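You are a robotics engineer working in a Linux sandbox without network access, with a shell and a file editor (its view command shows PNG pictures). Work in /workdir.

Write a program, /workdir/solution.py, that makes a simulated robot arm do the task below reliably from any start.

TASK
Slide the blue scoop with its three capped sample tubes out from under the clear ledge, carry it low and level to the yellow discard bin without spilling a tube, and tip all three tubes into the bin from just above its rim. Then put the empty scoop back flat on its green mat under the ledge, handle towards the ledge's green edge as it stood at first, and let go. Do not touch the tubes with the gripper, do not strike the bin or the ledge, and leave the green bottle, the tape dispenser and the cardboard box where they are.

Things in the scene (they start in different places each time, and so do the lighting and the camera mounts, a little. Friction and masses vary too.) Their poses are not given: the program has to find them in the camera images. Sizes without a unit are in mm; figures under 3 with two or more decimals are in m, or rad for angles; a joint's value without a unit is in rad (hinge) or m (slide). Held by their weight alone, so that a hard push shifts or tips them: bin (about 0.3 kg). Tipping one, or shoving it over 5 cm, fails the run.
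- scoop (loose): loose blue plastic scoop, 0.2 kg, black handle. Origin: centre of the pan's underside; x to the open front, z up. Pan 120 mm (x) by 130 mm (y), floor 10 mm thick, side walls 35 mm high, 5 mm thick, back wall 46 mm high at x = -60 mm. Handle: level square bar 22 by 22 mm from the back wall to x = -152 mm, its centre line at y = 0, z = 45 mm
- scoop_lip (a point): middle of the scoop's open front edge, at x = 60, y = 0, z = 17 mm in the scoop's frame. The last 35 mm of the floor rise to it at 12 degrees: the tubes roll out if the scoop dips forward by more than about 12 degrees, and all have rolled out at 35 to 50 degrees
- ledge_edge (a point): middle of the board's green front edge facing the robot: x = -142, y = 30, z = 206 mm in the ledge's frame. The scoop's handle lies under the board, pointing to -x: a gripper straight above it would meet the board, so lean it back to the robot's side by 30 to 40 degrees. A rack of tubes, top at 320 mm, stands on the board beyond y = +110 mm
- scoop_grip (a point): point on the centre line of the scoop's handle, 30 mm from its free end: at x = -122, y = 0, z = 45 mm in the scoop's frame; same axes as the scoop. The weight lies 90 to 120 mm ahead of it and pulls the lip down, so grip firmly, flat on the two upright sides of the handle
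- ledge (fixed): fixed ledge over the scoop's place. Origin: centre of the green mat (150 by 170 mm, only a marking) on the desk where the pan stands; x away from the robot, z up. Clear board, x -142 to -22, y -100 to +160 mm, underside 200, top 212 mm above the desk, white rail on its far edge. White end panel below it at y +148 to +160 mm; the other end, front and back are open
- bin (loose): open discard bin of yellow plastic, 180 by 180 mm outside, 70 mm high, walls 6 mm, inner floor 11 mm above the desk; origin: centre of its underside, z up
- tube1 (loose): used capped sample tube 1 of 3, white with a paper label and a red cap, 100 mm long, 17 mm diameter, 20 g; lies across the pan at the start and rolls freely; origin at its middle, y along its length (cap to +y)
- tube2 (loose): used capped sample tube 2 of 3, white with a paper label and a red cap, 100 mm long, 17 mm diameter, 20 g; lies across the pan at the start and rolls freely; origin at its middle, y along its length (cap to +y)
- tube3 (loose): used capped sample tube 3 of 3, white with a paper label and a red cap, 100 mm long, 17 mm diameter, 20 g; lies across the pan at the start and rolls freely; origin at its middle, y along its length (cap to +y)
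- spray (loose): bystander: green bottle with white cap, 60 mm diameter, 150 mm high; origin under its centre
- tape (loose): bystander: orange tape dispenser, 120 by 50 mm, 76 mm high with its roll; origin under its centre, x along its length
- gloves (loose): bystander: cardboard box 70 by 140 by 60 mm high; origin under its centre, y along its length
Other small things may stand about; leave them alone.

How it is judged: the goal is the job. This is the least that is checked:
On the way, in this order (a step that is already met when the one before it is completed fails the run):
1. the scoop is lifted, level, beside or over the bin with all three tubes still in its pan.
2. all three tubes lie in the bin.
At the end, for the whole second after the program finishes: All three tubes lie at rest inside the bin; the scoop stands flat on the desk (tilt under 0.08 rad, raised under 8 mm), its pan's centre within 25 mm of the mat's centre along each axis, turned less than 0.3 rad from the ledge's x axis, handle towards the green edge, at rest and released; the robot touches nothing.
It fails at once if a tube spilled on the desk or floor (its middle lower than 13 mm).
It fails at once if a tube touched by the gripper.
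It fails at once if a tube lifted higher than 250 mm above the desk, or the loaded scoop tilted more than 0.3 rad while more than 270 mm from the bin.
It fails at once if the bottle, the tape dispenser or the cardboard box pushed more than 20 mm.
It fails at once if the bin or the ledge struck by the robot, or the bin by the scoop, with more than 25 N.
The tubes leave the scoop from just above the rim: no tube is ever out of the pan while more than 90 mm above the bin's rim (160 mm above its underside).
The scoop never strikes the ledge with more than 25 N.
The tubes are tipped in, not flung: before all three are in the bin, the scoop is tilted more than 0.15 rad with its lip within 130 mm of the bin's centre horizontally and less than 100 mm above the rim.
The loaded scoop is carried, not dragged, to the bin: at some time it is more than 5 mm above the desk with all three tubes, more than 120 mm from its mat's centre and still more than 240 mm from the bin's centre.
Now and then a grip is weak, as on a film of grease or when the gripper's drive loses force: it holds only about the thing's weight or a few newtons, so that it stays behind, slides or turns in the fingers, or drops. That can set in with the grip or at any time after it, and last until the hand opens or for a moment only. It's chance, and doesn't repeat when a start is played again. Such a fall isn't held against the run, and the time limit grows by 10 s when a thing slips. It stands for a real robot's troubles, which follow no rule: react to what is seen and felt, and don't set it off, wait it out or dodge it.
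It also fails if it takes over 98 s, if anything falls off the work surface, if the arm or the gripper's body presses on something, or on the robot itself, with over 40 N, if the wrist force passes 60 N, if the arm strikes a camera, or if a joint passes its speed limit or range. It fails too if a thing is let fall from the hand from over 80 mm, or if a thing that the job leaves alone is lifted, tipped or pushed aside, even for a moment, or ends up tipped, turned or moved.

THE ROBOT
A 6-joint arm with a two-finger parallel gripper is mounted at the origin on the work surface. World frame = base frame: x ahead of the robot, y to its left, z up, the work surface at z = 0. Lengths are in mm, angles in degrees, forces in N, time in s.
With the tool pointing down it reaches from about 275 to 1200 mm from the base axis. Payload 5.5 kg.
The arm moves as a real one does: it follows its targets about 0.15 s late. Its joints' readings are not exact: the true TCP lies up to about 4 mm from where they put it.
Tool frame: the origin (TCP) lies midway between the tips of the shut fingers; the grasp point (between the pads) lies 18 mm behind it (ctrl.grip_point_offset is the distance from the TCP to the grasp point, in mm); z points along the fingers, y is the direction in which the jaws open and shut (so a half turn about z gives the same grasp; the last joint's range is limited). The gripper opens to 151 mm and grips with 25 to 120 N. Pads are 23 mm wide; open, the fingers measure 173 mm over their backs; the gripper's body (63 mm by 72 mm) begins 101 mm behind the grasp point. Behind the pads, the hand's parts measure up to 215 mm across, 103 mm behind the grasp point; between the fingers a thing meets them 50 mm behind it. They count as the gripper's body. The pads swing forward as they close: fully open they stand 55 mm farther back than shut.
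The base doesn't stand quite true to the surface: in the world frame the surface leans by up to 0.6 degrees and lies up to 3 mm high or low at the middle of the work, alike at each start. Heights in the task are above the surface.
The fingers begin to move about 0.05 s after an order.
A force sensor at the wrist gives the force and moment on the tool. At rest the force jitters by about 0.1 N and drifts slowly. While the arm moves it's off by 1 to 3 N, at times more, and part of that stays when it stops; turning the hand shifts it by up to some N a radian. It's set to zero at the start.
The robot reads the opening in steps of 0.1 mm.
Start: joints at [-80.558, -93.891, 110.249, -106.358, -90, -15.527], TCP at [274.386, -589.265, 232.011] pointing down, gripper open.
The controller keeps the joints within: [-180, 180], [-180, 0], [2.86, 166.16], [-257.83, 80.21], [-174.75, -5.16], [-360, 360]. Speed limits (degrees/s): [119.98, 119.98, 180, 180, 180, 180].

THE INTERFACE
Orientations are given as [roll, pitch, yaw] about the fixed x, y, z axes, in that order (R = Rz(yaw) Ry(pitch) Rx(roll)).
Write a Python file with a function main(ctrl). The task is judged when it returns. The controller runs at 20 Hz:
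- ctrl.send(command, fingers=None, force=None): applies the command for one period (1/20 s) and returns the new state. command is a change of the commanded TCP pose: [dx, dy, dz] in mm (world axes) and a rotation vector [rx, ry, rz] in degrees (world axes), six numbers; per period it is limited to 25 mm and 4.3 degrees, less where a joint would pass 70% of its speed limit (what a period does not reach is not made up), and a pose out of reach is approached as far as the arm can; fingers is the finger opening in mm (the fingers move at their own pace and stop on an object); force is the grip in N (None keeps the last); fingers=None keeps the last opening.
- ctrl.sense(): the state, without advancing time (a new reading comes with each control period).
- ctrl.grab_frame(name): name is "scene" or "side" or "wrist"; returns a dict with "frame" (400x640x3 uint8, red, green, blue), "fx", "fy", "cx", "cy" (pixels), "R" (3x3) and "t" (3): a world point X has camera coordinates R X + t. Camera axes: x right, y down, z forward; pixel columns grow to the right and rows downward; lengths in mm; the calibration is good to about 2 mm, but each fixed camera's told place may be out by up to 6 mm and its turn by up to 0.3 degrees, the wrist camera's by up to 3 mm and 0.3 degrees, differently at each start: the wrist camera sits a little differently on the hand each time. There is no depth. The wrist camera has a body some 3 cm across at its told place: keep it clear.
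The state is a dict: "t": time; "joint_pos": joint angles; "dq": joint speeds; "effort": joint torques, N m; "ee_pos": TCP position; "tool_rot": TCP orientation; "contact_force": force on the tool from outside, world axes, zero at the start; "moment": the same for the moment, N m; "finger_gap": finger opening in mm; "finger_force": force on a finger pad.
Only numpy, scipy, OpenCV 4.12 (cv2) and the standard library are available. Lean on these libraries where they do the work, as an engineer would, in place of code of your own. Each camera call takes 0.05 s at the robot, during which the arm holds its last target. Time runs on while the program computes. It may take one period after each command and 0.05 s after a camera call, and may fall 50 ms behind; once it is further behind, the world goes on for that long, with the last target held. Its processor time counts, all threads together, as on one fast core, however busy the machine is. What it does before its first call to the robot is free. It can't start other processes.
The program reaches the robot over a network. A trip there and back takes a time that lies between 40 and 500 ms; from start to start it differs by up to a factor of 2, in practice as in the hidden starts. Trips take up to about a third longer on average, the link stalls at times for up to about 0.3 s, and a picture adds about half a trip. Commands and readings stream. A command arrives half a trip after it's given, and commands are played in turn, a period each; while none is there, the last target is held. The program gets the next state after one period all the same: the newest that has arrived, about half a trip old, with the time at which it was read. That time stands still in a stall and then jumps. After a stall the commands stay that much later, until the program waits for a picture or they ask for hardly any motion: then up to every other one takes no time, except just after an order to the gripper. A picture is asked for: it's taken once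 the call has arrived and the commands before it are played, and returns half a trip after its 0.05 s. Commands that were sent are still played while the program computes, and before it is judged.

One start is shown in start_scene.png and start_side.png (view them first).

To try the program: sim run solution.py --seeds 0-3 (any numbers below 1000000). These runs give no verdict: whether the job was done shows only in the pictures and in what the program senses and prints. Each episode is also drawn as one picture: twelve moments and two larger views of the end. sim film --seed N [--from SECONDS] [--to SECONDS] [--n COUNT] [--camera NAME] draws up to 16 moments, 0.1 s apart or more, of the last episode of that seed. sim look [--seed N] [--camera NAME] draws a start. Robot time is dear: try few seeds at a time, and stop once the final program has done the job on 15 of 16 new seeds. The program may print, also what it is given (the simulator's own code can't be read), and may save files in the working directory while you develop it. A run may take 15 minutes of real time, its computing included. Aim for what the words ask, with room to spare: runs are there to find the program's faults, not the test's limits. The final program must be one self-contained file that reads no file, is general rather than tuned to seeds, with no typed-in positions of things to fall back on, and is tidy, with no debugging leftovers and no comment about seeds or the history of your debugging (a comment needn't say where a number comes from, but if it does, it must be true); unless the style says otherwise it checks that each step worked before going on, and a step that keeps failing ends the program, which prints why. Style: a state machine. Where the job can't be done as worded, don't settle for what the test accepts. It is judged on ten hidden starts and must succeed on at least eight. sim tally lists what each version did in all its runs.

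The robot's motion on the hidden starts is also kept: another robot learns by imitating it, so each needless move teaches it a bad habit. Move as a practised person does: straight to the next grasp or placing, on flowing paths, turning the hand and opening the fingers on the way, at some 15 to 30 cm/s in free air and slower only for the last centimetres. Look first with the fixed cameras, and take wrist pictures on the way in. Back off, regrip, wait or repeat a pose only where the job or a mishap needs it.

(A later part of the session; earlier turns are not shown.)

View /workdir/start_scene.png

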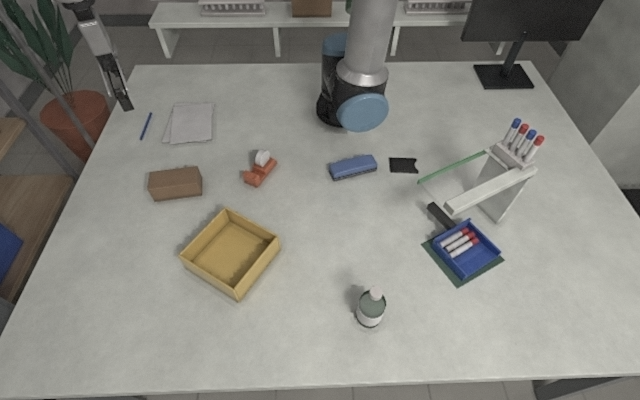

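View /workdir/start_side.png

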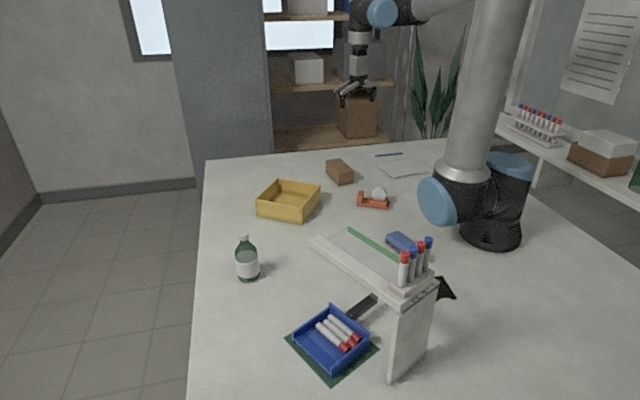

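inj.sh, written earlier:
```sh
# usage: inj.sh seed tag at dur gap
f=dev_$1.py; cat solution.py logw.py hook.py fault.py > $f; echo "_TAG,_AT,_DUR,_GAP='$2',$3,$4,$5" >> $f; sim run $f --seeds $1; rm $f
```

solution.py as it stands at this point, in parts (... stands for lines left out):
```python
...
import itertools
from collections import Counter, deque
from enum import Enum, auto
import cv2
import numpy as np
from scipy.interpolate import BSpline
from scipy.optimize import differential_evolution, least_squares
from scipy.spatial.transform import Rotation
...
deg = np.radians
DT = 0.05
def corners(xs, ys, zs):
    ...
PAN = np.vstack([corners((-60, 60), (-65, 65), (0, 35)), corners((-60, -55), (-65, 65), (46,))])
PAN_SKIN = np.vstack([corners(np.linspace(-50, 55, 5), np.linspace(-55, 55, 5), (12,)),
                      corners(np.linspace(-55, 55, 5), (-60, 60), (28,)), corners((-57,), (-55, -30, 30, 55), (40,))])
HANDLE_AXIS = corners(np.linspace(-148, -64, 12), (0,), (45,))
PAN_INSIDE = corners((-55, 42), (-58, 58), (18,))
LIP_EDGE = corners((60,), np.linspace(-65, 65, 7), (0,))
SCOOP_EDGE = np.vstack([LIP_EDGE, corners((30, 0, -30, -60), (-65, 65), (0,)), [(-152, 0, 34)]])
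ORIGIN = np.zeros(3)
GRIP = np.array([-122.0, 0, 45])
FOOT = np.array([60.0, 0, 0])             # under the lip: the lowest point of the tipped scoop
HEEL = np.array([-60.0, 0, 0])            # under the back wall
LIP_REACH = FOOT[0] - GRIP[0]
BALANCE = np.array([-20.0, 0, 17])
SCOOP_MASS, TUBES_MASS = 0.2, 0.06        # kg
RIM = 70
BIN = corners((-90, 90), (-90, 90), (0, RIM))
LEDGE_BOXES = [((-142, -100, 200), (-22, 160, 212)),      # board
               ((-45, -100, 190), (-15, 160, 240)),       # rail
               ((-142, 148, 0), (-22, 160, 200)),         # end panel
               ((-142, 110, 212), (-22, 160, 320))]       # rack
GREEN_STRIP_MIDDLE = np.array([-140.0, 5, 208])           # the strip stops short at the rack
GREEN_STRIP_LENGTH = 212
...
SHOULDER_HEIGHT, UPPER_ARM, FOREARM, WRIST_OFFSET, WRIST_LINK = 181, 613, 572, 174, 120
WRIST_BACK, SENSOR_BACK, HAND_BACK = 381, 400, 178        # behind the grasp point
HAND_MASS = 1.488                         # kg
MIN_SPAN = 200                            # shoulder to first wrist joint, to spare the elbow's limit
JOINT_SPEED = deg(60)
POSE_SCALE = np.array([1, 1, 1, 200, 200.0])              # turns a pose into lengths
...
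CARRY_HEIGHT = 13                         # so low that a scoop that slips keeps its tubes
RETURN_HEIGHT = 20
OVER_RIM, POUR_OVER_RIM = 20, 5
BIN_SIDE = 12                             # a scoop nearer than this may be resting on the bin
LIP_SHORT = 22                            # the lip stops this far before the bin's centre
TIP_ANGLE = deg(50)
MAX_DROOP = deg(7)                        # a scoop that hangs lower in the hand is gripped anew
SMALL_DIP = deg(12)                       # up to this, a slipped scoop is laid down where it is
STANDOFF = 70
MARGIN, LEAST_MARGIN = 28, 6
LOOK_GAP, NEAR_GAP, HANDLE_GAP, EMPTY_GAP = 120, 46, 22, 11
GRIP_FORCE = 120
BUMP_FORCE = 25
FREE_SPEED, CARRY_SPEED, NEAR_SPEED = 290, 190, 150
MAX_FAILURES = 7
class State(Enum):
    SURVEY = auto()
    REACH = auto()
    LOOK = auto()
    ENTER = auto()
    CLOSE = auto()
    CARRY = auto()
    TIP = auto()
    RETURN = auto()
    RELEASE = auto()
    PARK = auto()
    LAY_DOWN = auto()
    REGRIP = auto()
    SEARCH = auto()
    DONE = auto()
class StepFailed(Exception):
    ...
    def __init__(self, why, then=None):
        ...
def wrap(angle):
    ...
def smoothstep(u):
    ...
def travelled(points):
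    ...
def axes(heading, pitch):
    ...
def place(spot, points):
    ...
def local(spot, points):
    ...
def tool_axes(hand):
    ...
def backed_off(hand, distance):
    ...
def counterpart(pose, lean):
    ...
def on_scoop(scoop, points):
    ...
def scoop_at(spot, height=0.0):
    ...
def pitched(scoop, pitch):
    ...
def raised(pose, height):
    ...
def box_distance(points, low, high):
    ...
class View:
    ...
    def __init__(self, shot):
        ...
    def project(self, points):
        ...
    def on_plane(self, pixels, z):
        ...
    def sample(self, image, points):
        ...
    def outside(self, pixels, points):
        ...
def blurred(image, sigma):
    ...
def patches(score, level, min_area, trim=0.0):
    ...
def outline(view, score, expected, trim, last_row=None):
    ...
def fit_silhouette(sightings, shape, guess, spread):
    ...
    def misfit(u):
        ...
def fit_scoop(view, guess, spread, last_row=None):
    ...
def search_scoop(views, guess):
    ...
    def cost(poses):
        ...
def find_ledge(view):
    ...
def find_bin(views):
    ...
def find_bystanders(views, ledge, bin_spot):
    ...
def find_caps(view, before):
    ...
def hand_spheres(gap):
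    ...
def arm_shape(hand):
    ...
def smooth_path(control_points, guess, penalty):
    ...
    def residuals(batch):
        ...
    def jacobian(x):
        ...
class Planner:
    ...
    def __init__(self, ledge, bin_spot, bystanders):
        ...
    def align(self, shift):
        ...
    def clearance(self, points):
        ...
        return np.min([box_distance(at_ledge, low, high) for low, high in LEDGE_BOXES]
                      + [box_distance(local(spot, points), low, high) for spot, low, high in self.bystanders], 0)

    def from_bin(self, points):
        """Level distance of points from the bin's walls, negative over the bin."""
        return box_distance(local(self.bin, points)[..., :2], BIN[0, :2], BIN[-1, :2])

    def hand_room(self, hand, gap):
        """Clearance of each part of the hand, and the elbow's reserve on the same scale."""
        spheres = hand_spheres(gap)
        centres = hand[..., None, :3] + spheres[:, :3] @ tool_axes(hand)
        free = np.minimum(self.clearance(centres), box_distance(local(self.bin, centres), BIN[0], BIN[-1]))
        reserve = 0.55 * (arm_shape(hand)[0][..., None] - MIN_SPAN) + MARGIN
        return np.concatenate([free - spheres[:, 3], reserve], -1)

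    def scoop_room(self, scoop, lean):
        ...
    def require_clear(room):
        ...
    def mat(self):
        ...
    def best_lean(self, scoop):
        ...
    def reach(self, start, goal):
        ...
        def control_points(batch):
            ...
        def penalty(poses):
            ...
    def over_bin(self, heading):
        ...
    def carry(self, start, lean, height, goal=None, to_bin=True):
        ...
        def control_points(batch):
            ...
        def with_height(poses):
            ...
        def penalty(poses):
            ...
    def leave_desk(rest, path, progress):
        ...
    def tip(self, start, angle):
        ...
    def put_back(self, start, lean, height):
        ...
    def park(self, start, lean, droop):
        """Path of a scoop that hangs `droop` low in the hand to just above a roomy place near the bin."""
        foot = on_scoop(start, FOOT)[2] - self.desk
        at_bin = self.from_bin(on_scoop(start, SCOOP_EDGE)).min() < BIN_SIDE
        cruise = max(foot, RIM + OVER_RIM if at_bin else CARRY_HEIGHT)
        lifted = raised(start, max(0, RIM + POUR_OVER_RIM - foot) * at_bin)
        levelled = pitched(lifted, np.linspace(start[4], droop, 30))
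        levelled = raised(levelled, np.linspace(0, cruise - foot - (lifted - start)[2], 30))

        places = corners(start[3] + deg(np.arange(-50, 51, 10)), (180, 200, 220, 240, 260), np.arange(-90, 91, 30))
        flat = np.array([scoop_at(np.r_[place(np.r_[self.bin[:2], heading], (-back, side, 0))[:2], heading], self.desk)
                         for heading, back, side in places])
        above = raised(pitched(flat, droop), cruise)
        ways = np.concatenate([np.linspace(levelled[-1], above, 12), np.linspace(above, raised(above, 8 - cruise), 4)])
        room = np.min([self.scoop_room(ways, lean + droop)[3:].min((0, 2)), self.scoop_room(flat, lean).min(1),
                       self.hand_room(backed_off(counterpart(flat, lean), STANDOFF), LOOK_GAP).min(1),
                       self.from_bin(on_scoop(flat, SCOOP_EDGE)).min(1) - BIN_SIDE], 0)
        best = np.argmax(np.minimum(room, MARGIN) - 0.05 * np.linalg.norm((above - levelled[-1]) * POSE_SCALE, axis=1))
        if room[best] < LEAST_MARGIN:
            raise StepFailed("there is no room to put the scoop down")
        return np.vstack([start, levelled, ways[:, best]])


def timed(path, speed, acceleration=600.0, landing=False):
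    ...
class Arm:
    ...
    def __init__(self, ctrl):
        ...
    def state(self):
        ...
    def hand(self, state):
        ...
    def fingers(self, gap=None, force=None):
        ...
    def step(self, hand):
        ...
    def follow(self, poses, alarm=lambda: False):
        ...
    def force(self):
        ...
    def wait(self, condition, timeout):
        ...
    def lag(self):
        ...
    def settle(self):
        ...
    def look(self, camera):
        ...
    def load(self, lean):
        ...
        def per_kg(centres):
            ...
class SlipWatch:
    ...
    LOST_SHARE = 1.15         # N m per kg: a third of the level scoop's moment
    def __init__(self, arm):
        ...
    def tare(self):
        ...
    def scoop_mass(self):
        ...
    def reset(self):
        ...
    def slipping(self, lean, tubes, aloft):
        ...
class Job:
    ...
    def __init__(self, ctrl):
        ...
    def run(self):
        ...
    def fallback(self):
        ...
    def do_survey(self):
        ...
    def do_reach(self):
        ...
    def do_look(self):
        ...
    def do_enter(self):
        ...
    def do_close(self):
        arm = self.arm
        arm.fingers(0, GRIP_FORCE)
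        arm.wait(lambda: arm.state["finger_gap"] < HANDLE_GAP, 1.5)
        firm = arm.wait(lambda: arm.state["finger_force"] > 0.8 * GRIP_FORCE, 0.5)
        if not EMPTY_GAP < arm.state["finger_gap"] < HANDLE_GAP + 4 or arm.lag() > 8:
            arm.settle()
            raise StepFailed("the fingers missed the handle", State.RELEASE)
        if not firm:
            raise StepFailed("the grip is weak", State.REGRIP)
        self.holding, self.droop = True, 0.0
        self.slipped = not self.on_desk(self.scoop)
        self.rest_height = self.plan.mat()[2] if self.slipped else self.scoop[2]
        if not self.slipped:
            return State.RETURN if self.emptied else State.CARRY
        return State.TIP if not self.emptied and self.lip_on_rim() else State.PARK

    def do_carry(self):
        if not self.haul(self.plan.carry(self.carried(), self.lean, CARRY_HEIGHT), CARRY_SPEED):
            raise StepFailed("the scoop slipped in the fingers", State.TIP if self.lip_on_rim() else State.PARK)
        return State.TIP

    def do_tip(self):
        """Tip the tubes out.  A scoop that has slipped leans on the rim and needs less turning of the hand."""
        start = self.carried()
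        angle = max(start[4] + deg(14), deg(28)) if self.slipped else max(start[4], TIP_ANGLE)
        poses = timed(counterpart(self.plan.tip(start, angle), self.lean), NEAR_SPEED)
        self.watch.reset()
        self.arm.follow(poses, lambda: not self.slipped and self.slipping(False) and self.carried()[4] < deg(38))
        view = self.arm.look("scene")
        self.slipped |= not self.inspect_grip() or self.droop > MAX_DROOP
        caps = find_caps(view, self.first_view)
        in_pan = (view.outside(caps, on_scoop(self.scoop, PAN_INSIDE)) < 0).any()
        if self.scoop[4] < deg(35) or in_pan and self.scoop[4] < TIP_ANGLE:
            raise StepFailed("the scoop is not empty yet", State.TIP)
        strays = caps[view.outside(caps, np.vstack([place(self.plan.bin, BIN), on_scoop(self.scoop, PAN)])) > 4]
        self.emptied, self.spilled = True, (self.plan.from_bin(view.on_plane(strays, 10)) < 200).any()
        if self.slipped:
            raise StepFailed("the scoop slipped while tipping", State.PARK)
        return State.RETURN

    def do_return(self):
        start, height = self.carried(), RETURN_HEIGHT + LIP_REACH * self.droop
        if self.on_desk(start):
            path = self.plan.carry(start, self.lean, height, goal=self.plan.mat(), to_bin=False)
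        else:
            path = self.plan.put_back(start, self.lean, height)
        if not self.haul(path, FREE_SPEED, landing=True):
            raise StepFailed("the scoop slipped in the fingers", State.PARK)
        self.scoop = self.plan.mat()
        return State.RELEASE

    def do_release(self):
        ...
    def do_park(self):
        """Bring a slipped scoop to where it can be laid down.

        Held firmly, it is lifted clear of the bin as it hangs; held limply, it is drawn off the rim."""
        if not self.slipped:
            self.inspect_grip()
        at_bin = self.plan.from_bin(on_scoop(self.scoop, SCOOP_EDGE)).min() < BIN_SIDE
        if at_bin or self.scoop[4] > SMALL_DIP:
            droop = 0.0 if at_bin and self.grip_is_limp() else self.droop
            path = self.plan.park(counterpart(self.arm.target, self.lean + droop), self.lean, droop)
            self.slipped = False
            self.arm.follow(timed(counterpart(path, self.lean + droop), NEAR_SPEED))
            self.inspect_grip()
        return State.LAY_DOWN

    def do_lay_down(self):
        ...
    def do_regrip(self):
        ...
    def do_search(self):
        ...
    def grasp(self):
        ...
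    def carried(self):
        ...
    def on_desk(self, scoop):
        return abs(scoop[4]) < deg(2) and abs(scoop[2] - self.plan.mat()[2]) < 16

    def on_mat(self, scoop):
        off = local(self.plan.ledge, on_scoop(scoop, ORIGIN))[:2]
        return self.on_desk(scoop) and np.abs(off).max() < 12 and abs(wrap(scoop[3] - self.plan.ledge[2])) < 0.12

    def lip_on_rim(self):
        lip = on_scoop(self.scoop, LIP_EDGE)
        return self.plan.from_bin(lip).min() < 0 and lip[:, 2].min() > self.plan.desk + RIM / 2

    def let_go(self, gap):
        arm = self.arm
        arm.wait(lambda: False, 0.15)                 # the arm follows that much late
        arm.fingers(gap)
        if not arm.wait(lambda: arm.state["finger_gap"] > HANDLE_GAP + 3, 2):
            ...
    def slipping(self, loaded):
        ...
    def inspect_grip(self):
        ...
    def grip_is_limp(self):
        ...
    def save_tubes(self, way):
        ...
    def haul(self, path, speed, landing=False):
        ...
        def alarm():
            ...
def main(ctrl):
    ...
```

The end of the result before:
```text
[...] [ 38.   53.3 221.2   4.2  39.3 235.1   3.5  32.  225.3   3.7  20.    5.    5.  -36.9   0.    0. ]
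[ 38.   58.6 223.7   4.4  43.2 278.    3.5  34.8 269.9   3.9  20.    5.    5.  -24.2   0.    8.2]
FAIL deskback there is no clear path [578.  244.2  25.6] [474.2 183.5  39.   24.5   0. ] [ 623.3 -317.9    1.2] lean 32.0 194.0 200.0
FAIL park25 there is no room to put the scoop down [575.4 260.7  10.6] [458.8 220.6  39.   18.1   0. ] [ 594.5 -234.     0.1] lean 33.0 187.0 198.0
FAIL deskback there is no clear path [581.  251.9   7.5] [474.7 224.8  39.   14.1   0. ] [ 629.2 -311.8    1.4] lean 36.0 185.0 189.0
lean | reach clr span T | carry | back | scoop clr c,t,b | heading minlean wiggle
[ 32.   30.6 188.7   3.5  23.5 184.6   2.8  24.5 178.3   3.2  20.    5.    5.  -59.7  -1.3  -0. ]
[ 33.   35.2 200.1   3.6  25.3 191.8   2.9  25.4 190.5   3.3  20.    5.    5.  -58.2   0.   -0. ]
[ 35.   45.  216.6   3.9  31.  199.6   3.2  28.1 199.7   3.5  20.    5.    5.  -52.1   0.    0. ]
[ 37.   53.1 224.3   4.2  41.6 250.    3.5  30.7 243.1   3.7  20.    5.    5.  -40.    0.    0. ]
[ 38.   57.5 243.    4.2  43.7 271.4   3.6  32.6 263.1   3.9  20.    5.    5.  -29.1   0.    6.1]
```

```bash
cd /workdir; python3 - <<'E'
s=open('solution.py').read()
def rep(a,b):
    global s
    assert s.count(a)==1,a
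    s=s.replace(a,b)
rep('''        if not self.slipped:
            self.inspect_grip()
        at_bin = self.plan.from_bin(on_scoop(self.scoop, SCOOP_EDGE)).min() < BIN_SIDE
        if at_bin or self.scoop[4] > SMALL_DIP:
            droop = 0.0 if at_bin and self.grip_is_limp() else self.droop
            path = self.plan.park(counterpart(self.arm.target, self.lean + droop), self.lean, droop)
            self.slipped = False
            self.arm.follow(timed(counterpart(path, self.lean + droop), NEAR_SPEED))
            self.inspect_grip()
        return State.LAY_DOWN
''','''        self.inspect_grip()
        if self.after_slip() is not State.LAY_DOWN:
            droop = 0.0 if self.plan.at_bin(self.scoop) and self.grip_is_limp() else self.droop
            path = self.plan.park(counterpart(self.arm.target, self.lean + droop), self.lean, droop)
            self.arm.follow(timed(counterpart(path, self.lean + droop), NEAR_SPEED))
            self.inspect_grip()
        return State.LAY_DOWN
''')
rep('''    def lip_on_rim(self):
        lip = on_scoop(self.scoop, LIP_EDGE)
        return self.plan.from_bin(lip).min() < 0 and lip[:, 2].min() > self.plan.desk + RIM / 2
''','''    def after_slip(self):
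        """The state to go on with when the scoop is in the hand, but not as it should be."""
        lip = on_scoop(self.scoop, LIP_EDGE)
        on_rim = self.plan.from_bin(lip).min() < 0 and lip[:, 2].min() > self.plan.desk + RIM / 2
        if not self.emptied and (on_rim or self.plan.from_bin(lip).max() < 0):
            return State.TIP
        return State.PARK if self.plan.at_bin(self.scoop) or abs(self.scoop[4]) > SMALL_DIP else State.LAY_DOWN
''')
rep('''        if not self.slipped:
            return State.RETURN if self.emptied else State.CARRY
        return State.TIP if not self.emptied and self.lip_on_rim() else State.PARK
''','''        if self.slipped:
            return self.after_slip()
        return State.RETURN if self.emptied else State.CARRY
''')
rep("State.TIP if self.lip_on_rim() else State.PARK)","self.after_slip())")
rep('''            raise StepFailed("the scoop slipped in the fingers", State.PARK)''','''            raise StepFailed("the scoop slipped in the fingers", self.after_slip())''')
rep("        at_bin = self.from_bin(on_scoop(start, SCOOP_EDGE)).min() < BIN_SIDE\n","        at_bin = self.at_bin(start)\n")
rep("    def hand_room(",'''    def at_bin(self, scoop):
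        return self.from_bin(on_scoop(scoop, SCOOP_EDGE)).min() < BIN_SIDE

    def hand_room(''')
rep("angle = max(start[4] + deg(14), deg(28)) if self.slipped else max(start[4], TIP_ANGLE)","angle = max(start[4] + deg(12), deg(28) if self.slipped else TIP_ANGLE)")
rep("in_pan and self.scoop[4] < TIP_ANGLE:","in_pan and self.scoop[4] < deg(65):")
open('solution.py','w').write(s)
E
bash inj.sh 9 tip 22 5 21.9; bash inj.sh 8 return 4 8 30;  bash inj.sh 10 return 12 999 21.9
```

```text
seed 9: ran (30.15 s, 0.33 s of it while the program computed)
  peaks (forces smoothed over 0.04 s; joint_speed as a share of its limit): {'wrist_N': 10.12, 'joint_speed': 0.46}
  printed:
    0.0 survey droop 0.0 m 0.200
        fit [513.5 191.   45.   28.6   0. ] d [5.8 1.6 0.  5.4 0. ] m 0.31
    0.5 reach droop 0.0 m 0.200
    4.2 look droop 0.0 m 0.200
        fit [514.5 192.6  37.8  29.3   0. ] d [ 1.   1.7 -7.2  0.7  0. ] m 0.61
    4.4 enter droop 0.0 m 0.200
    5.3 close droop 0.0 m 0.200
    5.8 carry droop 0.0 m 0.200
    9.1 tip droop 0.0 m 0.232
      FAULT on 10.25
        fit [ 543.4 -266.6  236.7  -24.    69.9] d [ 1.5  0.4  0.7 -0.1 19.8] m 0.04
        fit [ 543.6 -266.6  236.7  -24.    70. ] d [ 1.7  0.3  0.7 -0.1 -2.9] m 0.04
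    TIP: the scoop slipped while tipping.
    11.6 park droop 19.8 m 0.232
        fit [ 543.4 -266.5  236.8  -24.    69.9] d [ 1.5  0.3  0.7 -0.1 19.8] m 0.04
        fit [ 543.5 -266.6  236.8  -24.    70. ] d [ 1.7  0.3  0.7 -0.1 -2.9] m 0.04
        fit [ 543.4 -266.2  236.2  -23.7   55.2] d [ 1.6  0.6  0.2  0.2 20.2] m 0.12
        fit [ 543.6 -266.3  236.2  -23.7   55.3] d [ 1.7  0.6  0.3  0.2 -2.6] m 0.12
        fit [488.6 -39.8 105.2 -43.5  22.6] d [ 1.4 -0.  -0.6  0.5 22.6] m 1.35
        fit [488.6 -39.8 105.3 -43.5  22.7] d [ 1.5 -0.  -0.5  0.5 -0.3] m 1.36
    17.9 lay_down droop 22.6 m 0.232
    18.9 release droop 22.6 m 0.232
    20.1 look droop 22.6 m 0.232
        fit [467.9 -19.9  38.4 -43.6   0. ] d [ 2.  -1.7  0.5 -0.2  0. ] m 0.59
    20.4 enter droop 22.6 m 0.232
    21.3 close droop 22.6 m 0.232
    21.8 return droop 0.0 m 0.232
        fit [480.6  18.4  57.5 -33.4   6.7] d [ 0.9  0.6 -0.  -0.9  6.7] m 1.21
        fit [480.7  18.4  57.5 -33.4   6.8] d [  0.9   0.6   0.   -0.9 -16.2] m 1.21
    RETURN: the scoop slipped in the fingers.
    23.2 lay_down droop 6.7 m 0.232
    23.8 regrip droop 6.7 m 0.232
    24.5 close droop 6.7 m 0.232
    24.9 return droop 0.0 m 0.232
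    26.6 release droop 0.0 m 0.232
    27.9 look droop 0.0 m 0.232
        fit [506.  192.5  38.3  23.6   0. ] d [-2.   0.2  0.5  0.4  0. ] m 0.77
    The scoop is back on its mat, emptied into the bin.
    ledge [620.2 240.4  23.2] desk -7.2 lean 36 off [-1.8  1.8 -6.7]
    scoop off true mat: x -0.3 y 4.0 (mat width 171)
    bin moved [-2.7  1.9] caps 0
    LOG data/run_610039978_70520.pkl
seed 9 drawn, picture: /workdir/pics/film_28_9.png
1 run
seed 8: ran (34.32 s, 0.52 s of it while the program computed)
  peaks (forces smoothed over 0.04 s; joint_speed as a share of its limit): {'wrist_N': 9.28, 'joint_speed': 0.51}
  printed:
    0.0 survey droop 0.0 m 0.200
        fit [496.2 268.   45.   21.6   0. ] d [ 6.2  2.6  0.  -1.2  0. ] m 0.34
    0.5 reach droop 0.0 m 0.200
    4.5 look droop 0.0 m 0.200
        fit [484.  274.   39.7  21.9   0. ] d [-12.2   6.   -5.3   0.3   0. ] m 0.40
    4.9 enter droop 0.0 m 0.200
    5.8 close droop 0.0 m 0.200
    6.2 carry droop 0.0 m 0.200
    9.6 tip droop 0.0 m 0.175
        fit [ 567.8 -200.5  237.   -50.6   58.2] d [-0.3 -0.9 -0.9 -0.2  8.2] m 0.11
        fit [ 567.9 -200.6  237.   -50.6   58.3] d [ -0.3  -1.   -0.9  -0.2 -14.7] m 0.11
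    TIP: the scoop slipped while tipping.
    12.2 park droop 8.2 m 0.175
        fit [ 567.8 -200.5  237.   -50.6   58.2] d [-0.3 -1.  -0.8 -0.2  8.2] m 0.11
        fit [ 567.9 -200.6  237.   -50.6   58.3] d [ -0.3  -1.1  -0.8  -0.2 -14.6] m 0.11
        fit [ 568.  -200.5  237.1  -50.8   43.1] d [-0.1 -1.1 -0.7 -0.4  8.1] m 0.05
        fit [ 568.  -200.5  236.9  -50.8   43.1] d [ -0.1  -1.   -0.9  -0.5 -14.9] m 0.02
        fit [474.1  15.4  72.3 -55.4  18.1] d [ 6.2  0.  -0.1 -5.  18.1] m 0.48
        fit [474.1  15.4  72.4 -55.4  18.2] d [ 6.2 -0.  -0.1 -5.  -4.8] m 0.48
    18.2 lay_down droop 18.1 m 0.175
    18.8 release droop 18.1 m 0.175
    20.1 look droop 18.1 m 0.175
        fit [463.9  20.3  41.  -50.3   0. ] d [  0.1 -10.    1.3   5.1   0. ] m 0.46
    20.3 enter droop 18.1 m 0.175
    21.2 close droop 18.1 m 0.175
    21.8 return droop 0.0 m 0.175
      FAULT on 22.025
    RETURN: the scoop has dropped.
    23.5 release droop 0.0 m 0.175
    24.9 search droop 0.0 m 0.175
        search [481.7  54.6  35.  -42.5  -0.1]
    25.7 reach droop 0.0 m 0.175
    27.2 look droop 0.0 m 0.175
        fit [478.8  53.1  41.  -42.    0. ] d [-3.  -1.5  1.2  0.5  0. ] m 0.45
    27.6 enter droop 0.0 m 0.175
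    28.4 close droop 0.0 m 0.175
    28.9 return droop 0.0 m 0.175
    30.8 release droop 0.0 m 0.175
    32.1 look droop 0.0 m 0.175
        fit [476.4 269.7  39.8  23.5   0. ] d [-1.1 -2.3  0.1  0.7  0. ] m 0.63
    The scoop is back on its mat, emptied into the bin.
    ledge [590.  319.1  22.8] desk -5.3 lean 35 off [-1.9 -0.1 -5.2]
    scoop off true mat: x -0.8 y -0.8 (mat width 172)
    bin moved [-0.2  0.1] caps 1
    LOG data/run_638987872_101615.pkl
seed 8 drawn, picture: /workdir/pics/film_29_8.png
1 run
seed 10: ran (27.38 s, 0.38 s of it while the program computed)
  peaks (forces smoothed over 0.04 s; joint_speed as a share of its limit): {'wrist_N': 6.02, 'joint_speed': 0.52}
  printed:
    0.0 survey droop 0.0 m 0.200
        fit [515.3 194.6  45.   11.3   0. ] d [  4.  -21.6   0.    4.2   0. ] m 0.39
    0.6 reach droop 0.0 m 0.200
    4.5 look droop 0.0 m 0.200
        fit [512.8 188.5  38.2  11.7   0. ] d [-2.5 -6.1 -6.8  0.5  0. ] m 0.63
    4.8 enter droop 0.0 m 0.200
    5.7 close droop 0.0 m 0.200
    6.4 carry droop 0.0 m 0.200
    9.4 tip droop 0.0 m 0.210
        fit [ 577.1 -243.9  236.4  -52.9   51.6] d [-2.3 -1.3 -0.   0.   1.6] m 0.07
        fit [ 579.4 -242.6  236.4  -52.9   90.2] d [-0.   0.  -0.   0.  17.2] m 0.30
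    12.4 return droop 1.6 m 0.210
      FAULT on 12.9583
        fit [ 523.5 -112.6  161.8  -41.5   24.9] d [ 5.4 -9.3  4.8  1.2 19.4] m 0.45
        fit [ 523.4 -112.5  161.9  -41.5   24.9] d [ 5.3 -9.2  5.   1.2 -3.5] m 0.45
    RETURN: the scoop slipped in the fingers.
    14.6 park droop 19.4 m 0.210
        fit [ 523.6 -112.6  161.8  -41.5   24.9] d [ 5.5 -9.3  4.8  1.2 19.5] m 0.46
        fit [ 523.5 -112.5  161.9  -41.5   24.9] d [ 5.4 -9.1  4.9  1.2 -3.4] m 0.46
        fit [ 518.2 -105.6  155.6  -43.1   17. ] d [-0.  -2.3 -1.4 -0.4 22. ] m 0.73
        fit [ 518.2 -105.3  155.6  -43.4   17. ] d [ 0.  -2.  -1.4 -0.7 -1. ] m 0.74
        fit [467.2 -47.5  46.2 -41.9   5.1] d [ 0.2 -5.8 -0.3  0.8  5.2] m 0.13
        fit [467.  -41.7  46.5 -41.7  42.3] d [-0.   0.  -0.   0.9 19.4] m 0.41
    19.7 lay_down droop 5.2 m 0.210
    20.0 regrip droop 5.2 m 0.210
    20.8 close droop 5.2 m 0.210
    21.4 return droop 0.0 m 0.210
    23.3 release droop 0.0 m 0.210
    24.7 look droop 0.0 m 0.210
        fit [513.7 209.   38.    6.9   0. ] d [ 5.1 -2.1 -0.2 -0.2  0. ] m 0.75
    The scoop is back on its mat, emptied into the bin.
    ledge [629.7 226.1   7.1] desk -6.8 lean 35 off [ 4.8 -3.2 -7. ]
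    scoop off true mat: x 6.3 y -0.0 (mat width 172)
    bin moved [ 0.3 -0.7] caps 1
    LOG data/run_662169741_68152.pkl
seed 10 drawn, picture: /workdir/pics/film_30_10.png
1 run
```

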